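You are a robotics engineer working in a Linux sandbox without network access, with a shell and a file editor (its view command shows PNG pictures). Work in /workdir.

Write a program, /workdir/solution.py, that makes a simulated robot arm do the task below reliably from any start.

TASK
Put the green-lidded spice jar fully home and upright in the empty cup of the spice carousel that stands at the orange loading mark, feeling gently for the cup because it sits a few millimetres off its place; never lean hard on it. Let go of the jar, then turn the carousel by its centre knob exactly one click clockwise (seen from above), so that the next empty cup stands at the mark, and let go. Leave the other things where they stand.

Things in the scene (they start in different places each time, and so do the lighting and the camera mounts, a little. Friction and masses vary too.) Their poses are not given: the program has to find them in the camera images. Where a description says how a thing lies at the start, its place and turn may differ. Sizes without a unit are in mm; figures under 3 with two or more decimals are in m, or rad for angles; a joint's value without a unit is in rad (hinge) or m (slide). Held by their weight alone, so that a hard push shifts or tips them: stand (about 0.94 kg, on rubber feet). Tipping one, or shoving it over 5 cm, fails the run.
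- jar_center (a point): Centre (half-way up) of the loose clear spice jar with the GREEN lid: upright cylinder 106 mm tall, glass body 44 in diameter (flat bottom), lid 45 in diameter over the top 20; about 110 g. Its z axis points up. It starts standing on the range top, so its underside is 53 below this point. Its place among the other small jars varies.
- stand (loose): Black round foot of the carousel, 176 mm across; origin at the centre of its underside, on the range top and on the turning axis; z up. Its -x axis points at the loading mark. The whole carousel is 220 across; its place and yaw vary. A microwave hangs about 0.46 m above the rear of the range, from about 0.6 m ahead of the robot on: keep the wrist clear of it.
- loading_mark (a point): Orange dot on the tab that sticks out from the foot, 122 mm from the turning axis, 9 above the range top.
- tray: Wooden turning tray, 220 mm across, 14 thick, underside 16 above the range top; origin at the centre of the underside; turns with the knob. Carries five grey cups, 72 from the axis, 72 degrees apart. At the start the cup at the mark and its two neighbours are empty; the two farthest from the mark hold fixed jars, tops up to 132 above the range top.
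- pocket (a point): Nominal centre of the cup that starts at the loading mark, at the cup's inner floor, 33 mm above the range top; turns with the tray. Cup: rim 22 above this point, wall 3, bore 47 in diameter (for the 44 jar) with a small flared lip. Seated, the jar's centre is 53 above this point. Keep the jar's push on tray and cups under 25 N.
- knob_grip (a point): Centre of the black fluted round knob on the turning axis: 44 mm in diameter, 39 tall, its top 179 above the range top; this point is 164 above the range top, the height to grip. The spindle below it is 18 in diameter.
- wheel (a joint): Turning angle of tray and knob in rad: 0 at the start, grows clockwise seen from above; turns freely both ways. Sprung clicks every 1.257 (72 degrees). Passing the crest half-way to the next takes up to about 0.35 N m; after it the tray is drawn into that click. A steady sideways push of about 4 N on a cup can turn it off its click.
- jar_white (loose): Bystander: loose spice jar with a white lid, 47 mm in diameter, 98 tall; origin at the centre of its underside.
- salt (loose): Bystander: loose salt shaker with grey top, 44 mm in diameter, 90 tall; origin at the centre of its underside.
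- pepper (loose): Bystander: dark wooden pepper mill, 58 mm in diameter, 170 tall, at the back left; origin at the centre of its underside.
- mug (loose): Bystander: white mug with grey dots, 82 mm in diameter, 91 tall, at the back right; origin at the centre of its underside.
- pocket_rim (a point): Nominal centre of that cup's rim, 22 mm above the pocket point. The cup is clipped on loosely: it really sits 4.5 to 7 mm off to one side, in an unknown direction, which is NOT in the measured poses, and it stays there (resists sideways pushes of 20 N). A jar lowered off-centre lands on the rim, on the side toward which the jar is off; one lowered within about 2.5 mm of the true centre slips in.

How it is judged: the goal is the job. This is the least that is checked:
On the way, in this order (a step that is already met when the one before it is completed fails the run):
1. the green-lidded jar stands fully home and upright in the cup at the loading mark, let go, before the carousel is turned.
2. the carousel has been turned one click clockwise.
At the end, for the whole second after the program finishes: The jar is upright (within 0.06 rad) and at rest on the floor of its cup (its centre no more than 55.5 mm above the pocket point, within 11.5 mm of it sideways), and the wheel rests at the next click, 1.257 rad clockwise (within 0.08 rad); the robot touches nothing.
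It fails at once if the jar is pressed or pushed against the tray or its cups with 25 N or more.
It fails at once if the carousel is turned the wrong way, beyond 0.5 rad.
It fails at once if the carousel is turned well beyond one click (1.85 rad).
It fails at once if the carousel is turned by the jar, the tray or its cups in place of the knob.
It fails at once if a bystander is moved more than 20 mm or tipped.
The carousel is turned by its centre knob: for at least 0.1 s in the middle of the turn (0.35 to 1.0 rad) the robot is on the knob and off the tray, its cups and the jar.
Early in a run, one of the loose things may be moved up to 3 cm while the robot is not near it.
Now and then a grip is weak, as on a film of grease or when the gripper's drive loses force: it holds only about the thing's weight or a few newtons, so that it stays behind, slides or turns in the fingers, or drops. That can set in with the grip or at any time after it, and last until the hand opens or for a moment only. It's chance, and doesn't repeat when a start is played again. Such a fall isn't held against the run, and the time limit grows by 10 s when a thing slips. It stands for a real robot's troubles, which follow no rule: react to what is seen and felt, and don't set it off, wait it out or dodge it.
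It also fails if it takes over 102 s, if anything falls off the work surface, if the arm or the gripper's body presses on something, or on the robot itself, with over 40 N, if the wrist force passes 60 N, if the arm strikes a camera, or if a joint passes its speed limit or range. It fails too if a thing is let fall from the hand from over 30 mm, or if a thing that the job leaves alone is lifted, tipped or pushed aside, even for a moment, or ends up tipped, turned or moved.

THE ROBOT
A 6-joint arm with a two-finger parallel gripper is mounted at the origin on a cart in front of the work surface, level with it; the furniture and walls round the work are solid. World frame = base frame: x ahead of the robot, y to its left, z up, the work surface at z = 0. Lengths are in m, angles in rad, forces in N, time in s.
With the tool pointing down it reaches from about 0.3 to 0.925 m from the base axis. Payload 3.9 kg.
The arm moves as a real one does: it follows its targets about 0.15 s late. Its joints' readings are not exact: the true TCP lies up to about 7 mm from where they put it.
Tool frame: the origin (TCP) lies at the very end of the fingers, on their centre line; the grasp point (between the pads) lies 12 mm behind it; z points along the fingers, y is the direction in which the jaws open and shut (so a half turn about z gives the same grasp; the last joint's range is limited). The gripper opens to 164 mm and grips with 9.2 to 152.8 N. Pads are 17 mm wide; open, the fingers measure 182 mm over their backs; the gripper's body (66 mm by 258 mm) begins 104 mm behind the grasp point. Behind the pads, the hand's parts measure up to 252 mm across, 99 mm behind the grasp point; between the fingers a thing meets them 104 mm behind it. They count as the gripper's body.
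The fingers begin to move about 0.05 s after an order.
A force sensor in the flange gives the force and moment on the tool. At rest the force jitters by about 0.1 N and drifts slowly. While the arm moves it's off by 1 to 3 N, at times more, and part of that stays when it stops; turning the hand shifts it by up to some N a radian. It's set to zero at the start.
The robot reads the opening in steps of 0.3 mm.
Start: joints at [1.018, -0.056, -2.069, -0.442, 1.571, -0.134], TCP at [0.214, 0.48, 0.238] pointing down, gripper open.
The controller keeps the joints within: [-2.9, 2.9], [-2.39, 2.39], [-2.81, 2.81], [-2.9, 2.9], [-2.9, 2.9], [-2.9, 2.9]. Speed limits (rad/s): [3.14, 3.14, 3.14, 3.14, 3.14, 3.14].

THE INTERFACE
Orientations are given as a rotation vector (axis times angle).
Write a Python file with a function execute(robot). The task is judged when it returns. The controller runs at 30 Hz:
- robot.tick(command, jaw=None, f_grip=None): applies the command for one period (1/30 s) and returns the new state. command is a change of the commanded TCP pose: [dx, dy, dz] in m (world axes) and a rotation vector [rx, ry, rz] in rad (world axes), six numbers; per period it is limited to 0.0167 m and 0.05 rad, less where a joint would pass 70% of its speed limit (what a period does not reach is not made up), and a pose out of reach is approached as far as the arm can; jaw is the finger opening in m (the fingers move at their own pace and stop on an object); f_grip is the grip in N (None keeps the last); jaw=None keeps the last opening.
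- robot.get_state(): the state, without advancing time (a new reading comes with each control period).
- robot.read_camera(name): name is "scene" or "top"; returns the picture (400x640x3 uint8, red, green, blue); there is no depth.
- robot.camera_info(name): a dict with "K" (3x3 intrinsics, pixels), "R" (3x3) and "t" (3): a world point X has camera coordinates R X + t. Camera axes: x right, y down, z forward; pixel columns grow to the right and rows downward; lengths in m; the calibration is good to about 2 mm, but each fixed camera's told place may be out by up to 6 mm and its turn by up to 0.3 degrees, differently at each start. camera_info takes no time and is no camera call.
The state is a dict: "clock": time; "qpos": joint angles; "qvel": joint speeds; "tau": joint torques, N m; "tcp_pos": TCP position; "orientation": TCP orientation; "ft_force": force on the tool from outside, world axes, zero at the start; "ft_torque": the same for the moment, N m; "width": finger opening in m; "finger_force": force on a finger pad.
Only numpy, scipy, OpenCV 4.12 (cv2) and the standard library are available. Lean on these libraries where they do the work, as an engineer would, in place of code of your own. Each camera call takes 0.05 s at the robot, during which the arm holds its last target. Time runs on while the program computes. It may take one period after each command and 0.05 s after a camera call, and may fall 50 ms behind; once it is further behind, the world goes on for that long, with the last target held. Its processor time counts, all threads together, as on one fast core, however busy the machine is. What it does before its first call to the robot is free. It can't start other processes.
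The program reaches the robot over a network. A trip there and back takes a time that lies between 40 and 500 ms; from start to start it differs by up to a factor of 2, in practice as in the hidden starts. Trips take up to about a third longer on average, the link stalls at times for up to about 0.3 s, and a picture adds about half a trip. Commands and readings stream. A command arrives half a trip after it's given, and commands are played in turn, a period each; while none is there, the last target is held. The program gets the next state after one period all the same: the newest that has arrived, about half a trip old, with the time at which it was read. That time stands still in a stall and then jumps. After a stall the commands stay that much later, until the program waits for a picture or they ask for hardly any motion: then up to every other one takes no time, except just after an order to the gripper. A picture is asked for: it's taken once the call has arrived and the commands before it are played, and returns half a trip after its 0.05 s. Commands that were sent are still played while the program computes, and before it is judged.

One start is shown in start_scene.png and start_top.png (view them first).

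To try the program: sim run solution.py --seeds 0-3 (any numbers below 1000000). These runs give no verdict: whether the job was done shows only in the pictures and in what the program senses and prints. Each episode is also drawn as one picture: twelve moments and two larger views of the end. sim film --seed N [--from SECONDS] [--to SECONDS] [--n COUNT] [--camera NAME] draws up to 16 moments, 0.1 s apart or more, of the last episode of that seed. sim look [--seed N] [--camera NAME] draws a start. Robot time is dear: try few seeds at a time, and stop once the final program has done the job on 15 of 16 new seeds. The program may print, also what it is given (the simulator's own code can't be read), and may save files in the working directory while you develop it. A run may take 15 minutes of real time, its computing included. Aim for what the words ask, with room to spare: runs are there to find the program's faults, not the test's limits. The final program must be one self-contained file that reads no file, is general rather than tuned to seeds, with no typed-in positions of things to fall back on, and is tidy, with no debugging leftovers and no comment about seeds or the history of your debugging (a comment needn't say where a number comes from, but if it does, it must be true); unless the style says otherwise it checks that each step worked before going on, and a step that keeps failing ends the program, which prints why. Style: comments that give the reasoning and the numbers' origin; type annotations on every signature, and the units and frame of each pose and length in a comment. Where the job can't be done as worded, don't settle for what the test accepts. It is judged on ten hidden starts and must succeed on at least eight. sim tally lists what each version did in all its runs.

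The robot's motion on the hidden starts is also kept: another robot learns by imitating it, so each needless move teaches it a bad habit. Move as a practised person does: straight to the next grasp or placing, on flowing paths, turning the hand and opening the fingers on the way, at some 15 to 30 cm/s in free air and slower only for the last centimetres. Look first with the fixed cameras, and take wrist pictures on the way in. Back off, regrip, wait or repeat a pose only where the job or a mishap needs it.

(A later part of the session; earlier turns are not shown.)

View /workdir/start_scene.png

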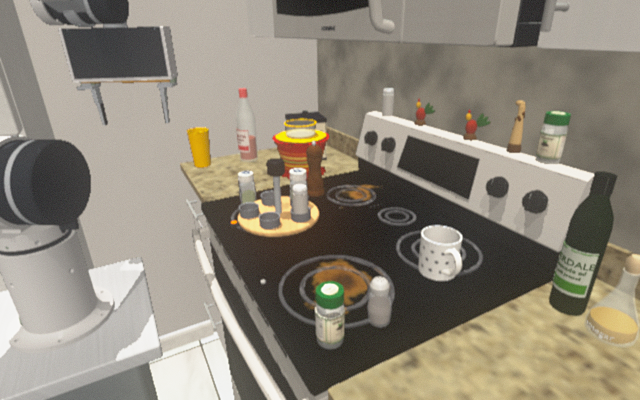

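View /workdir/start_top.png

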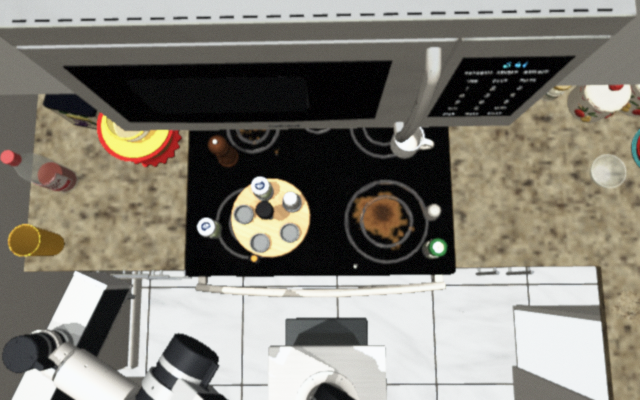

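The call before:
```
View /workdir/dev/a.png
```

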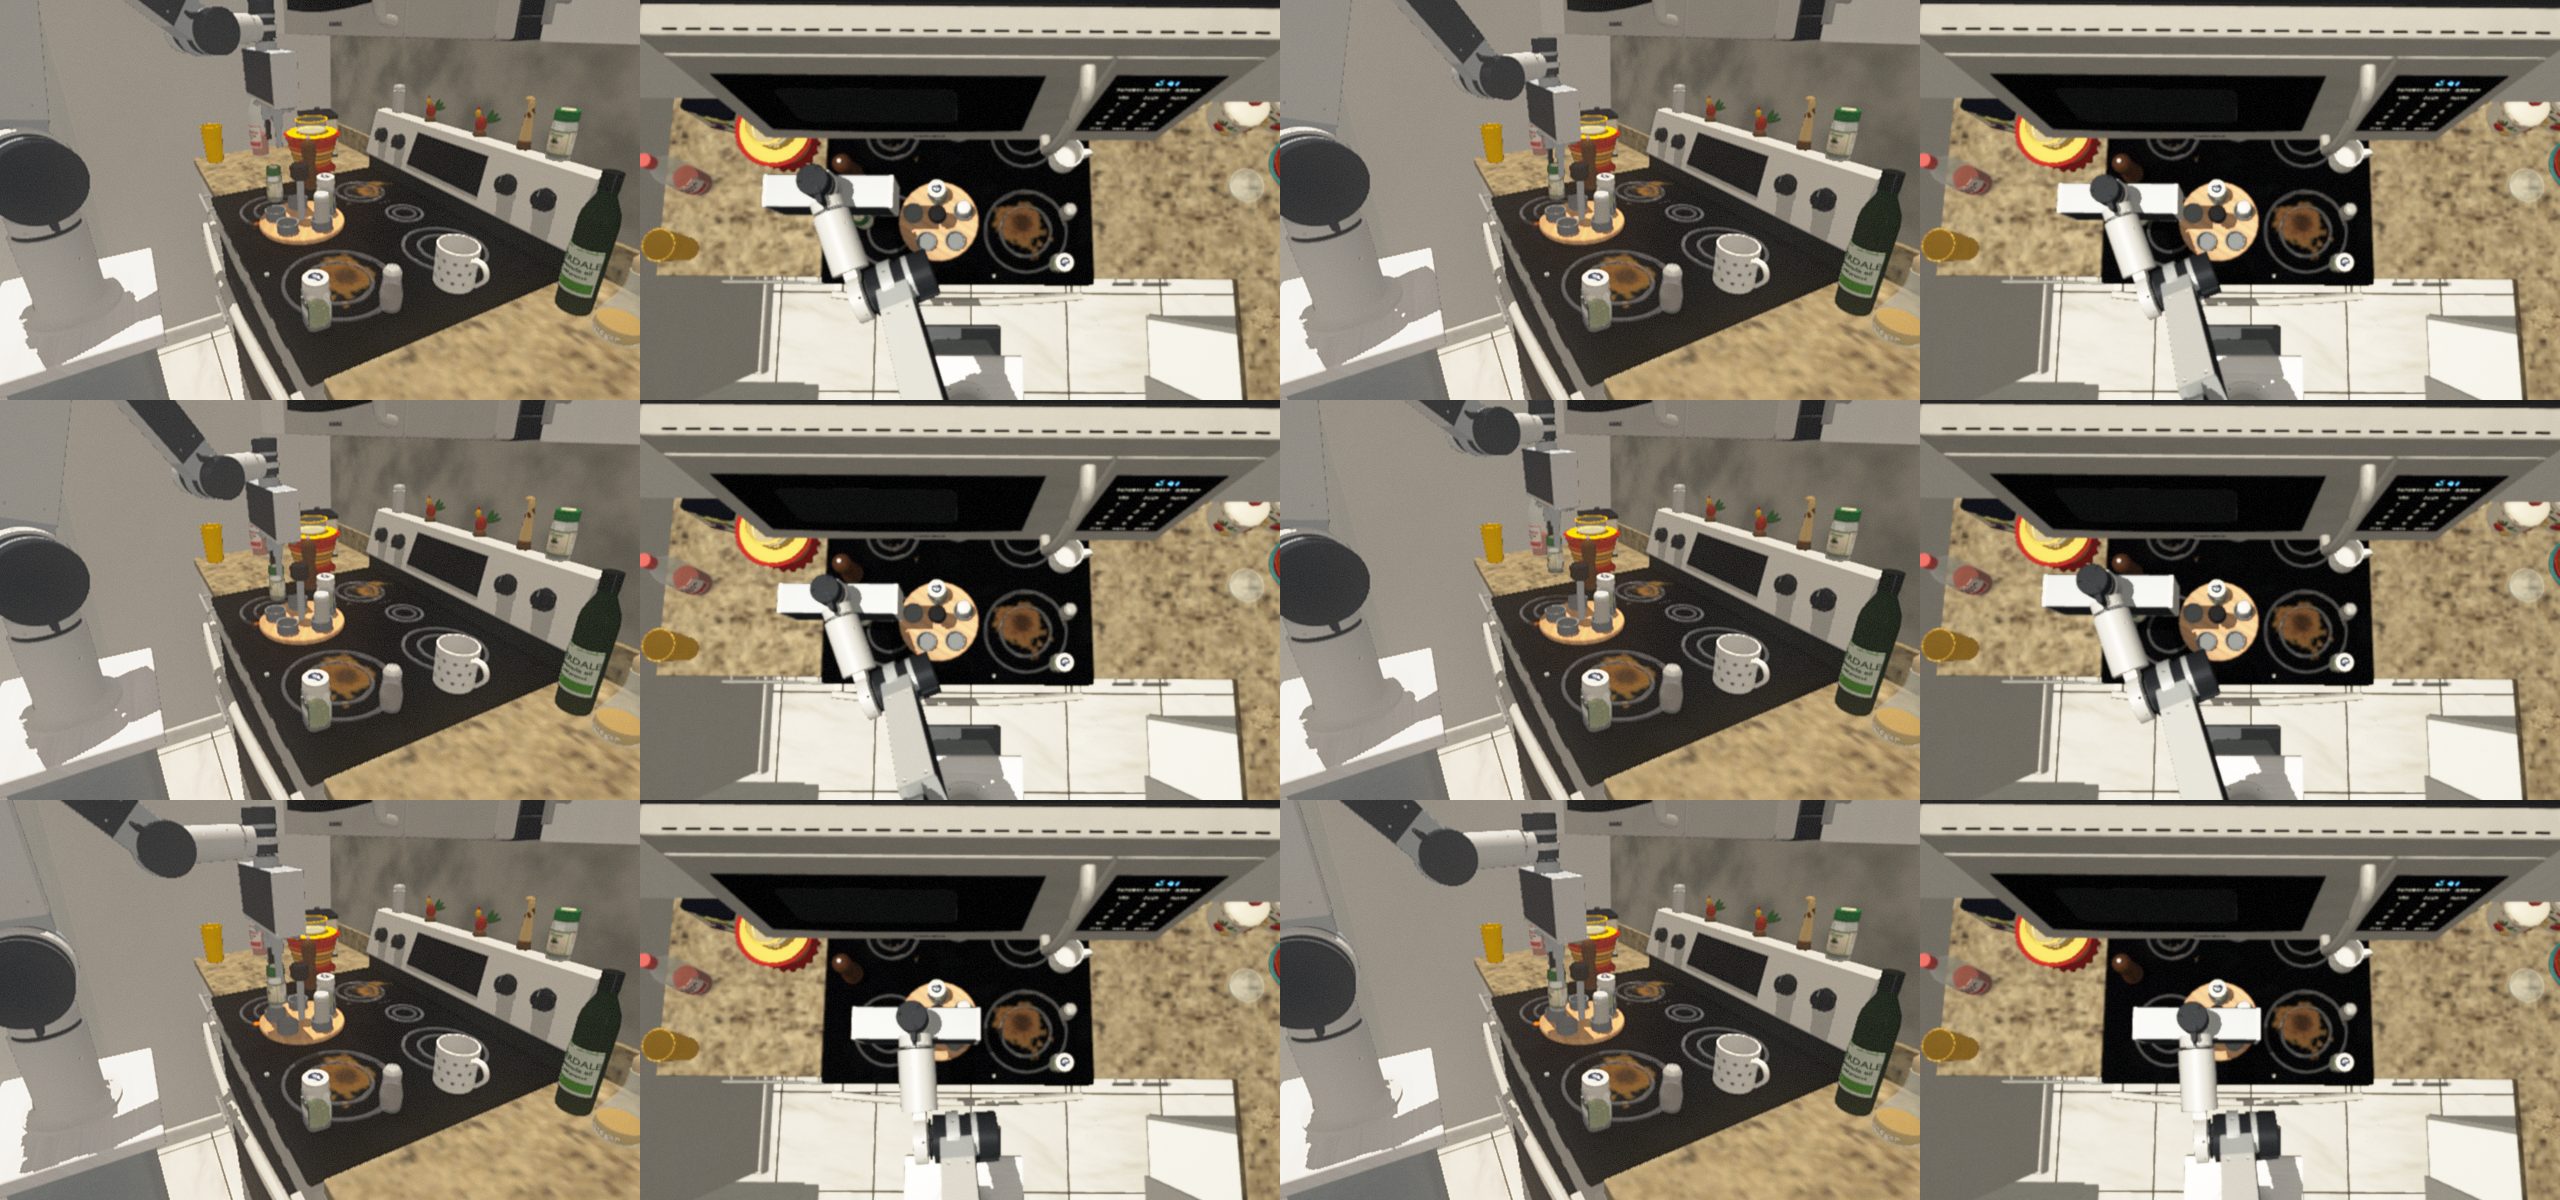

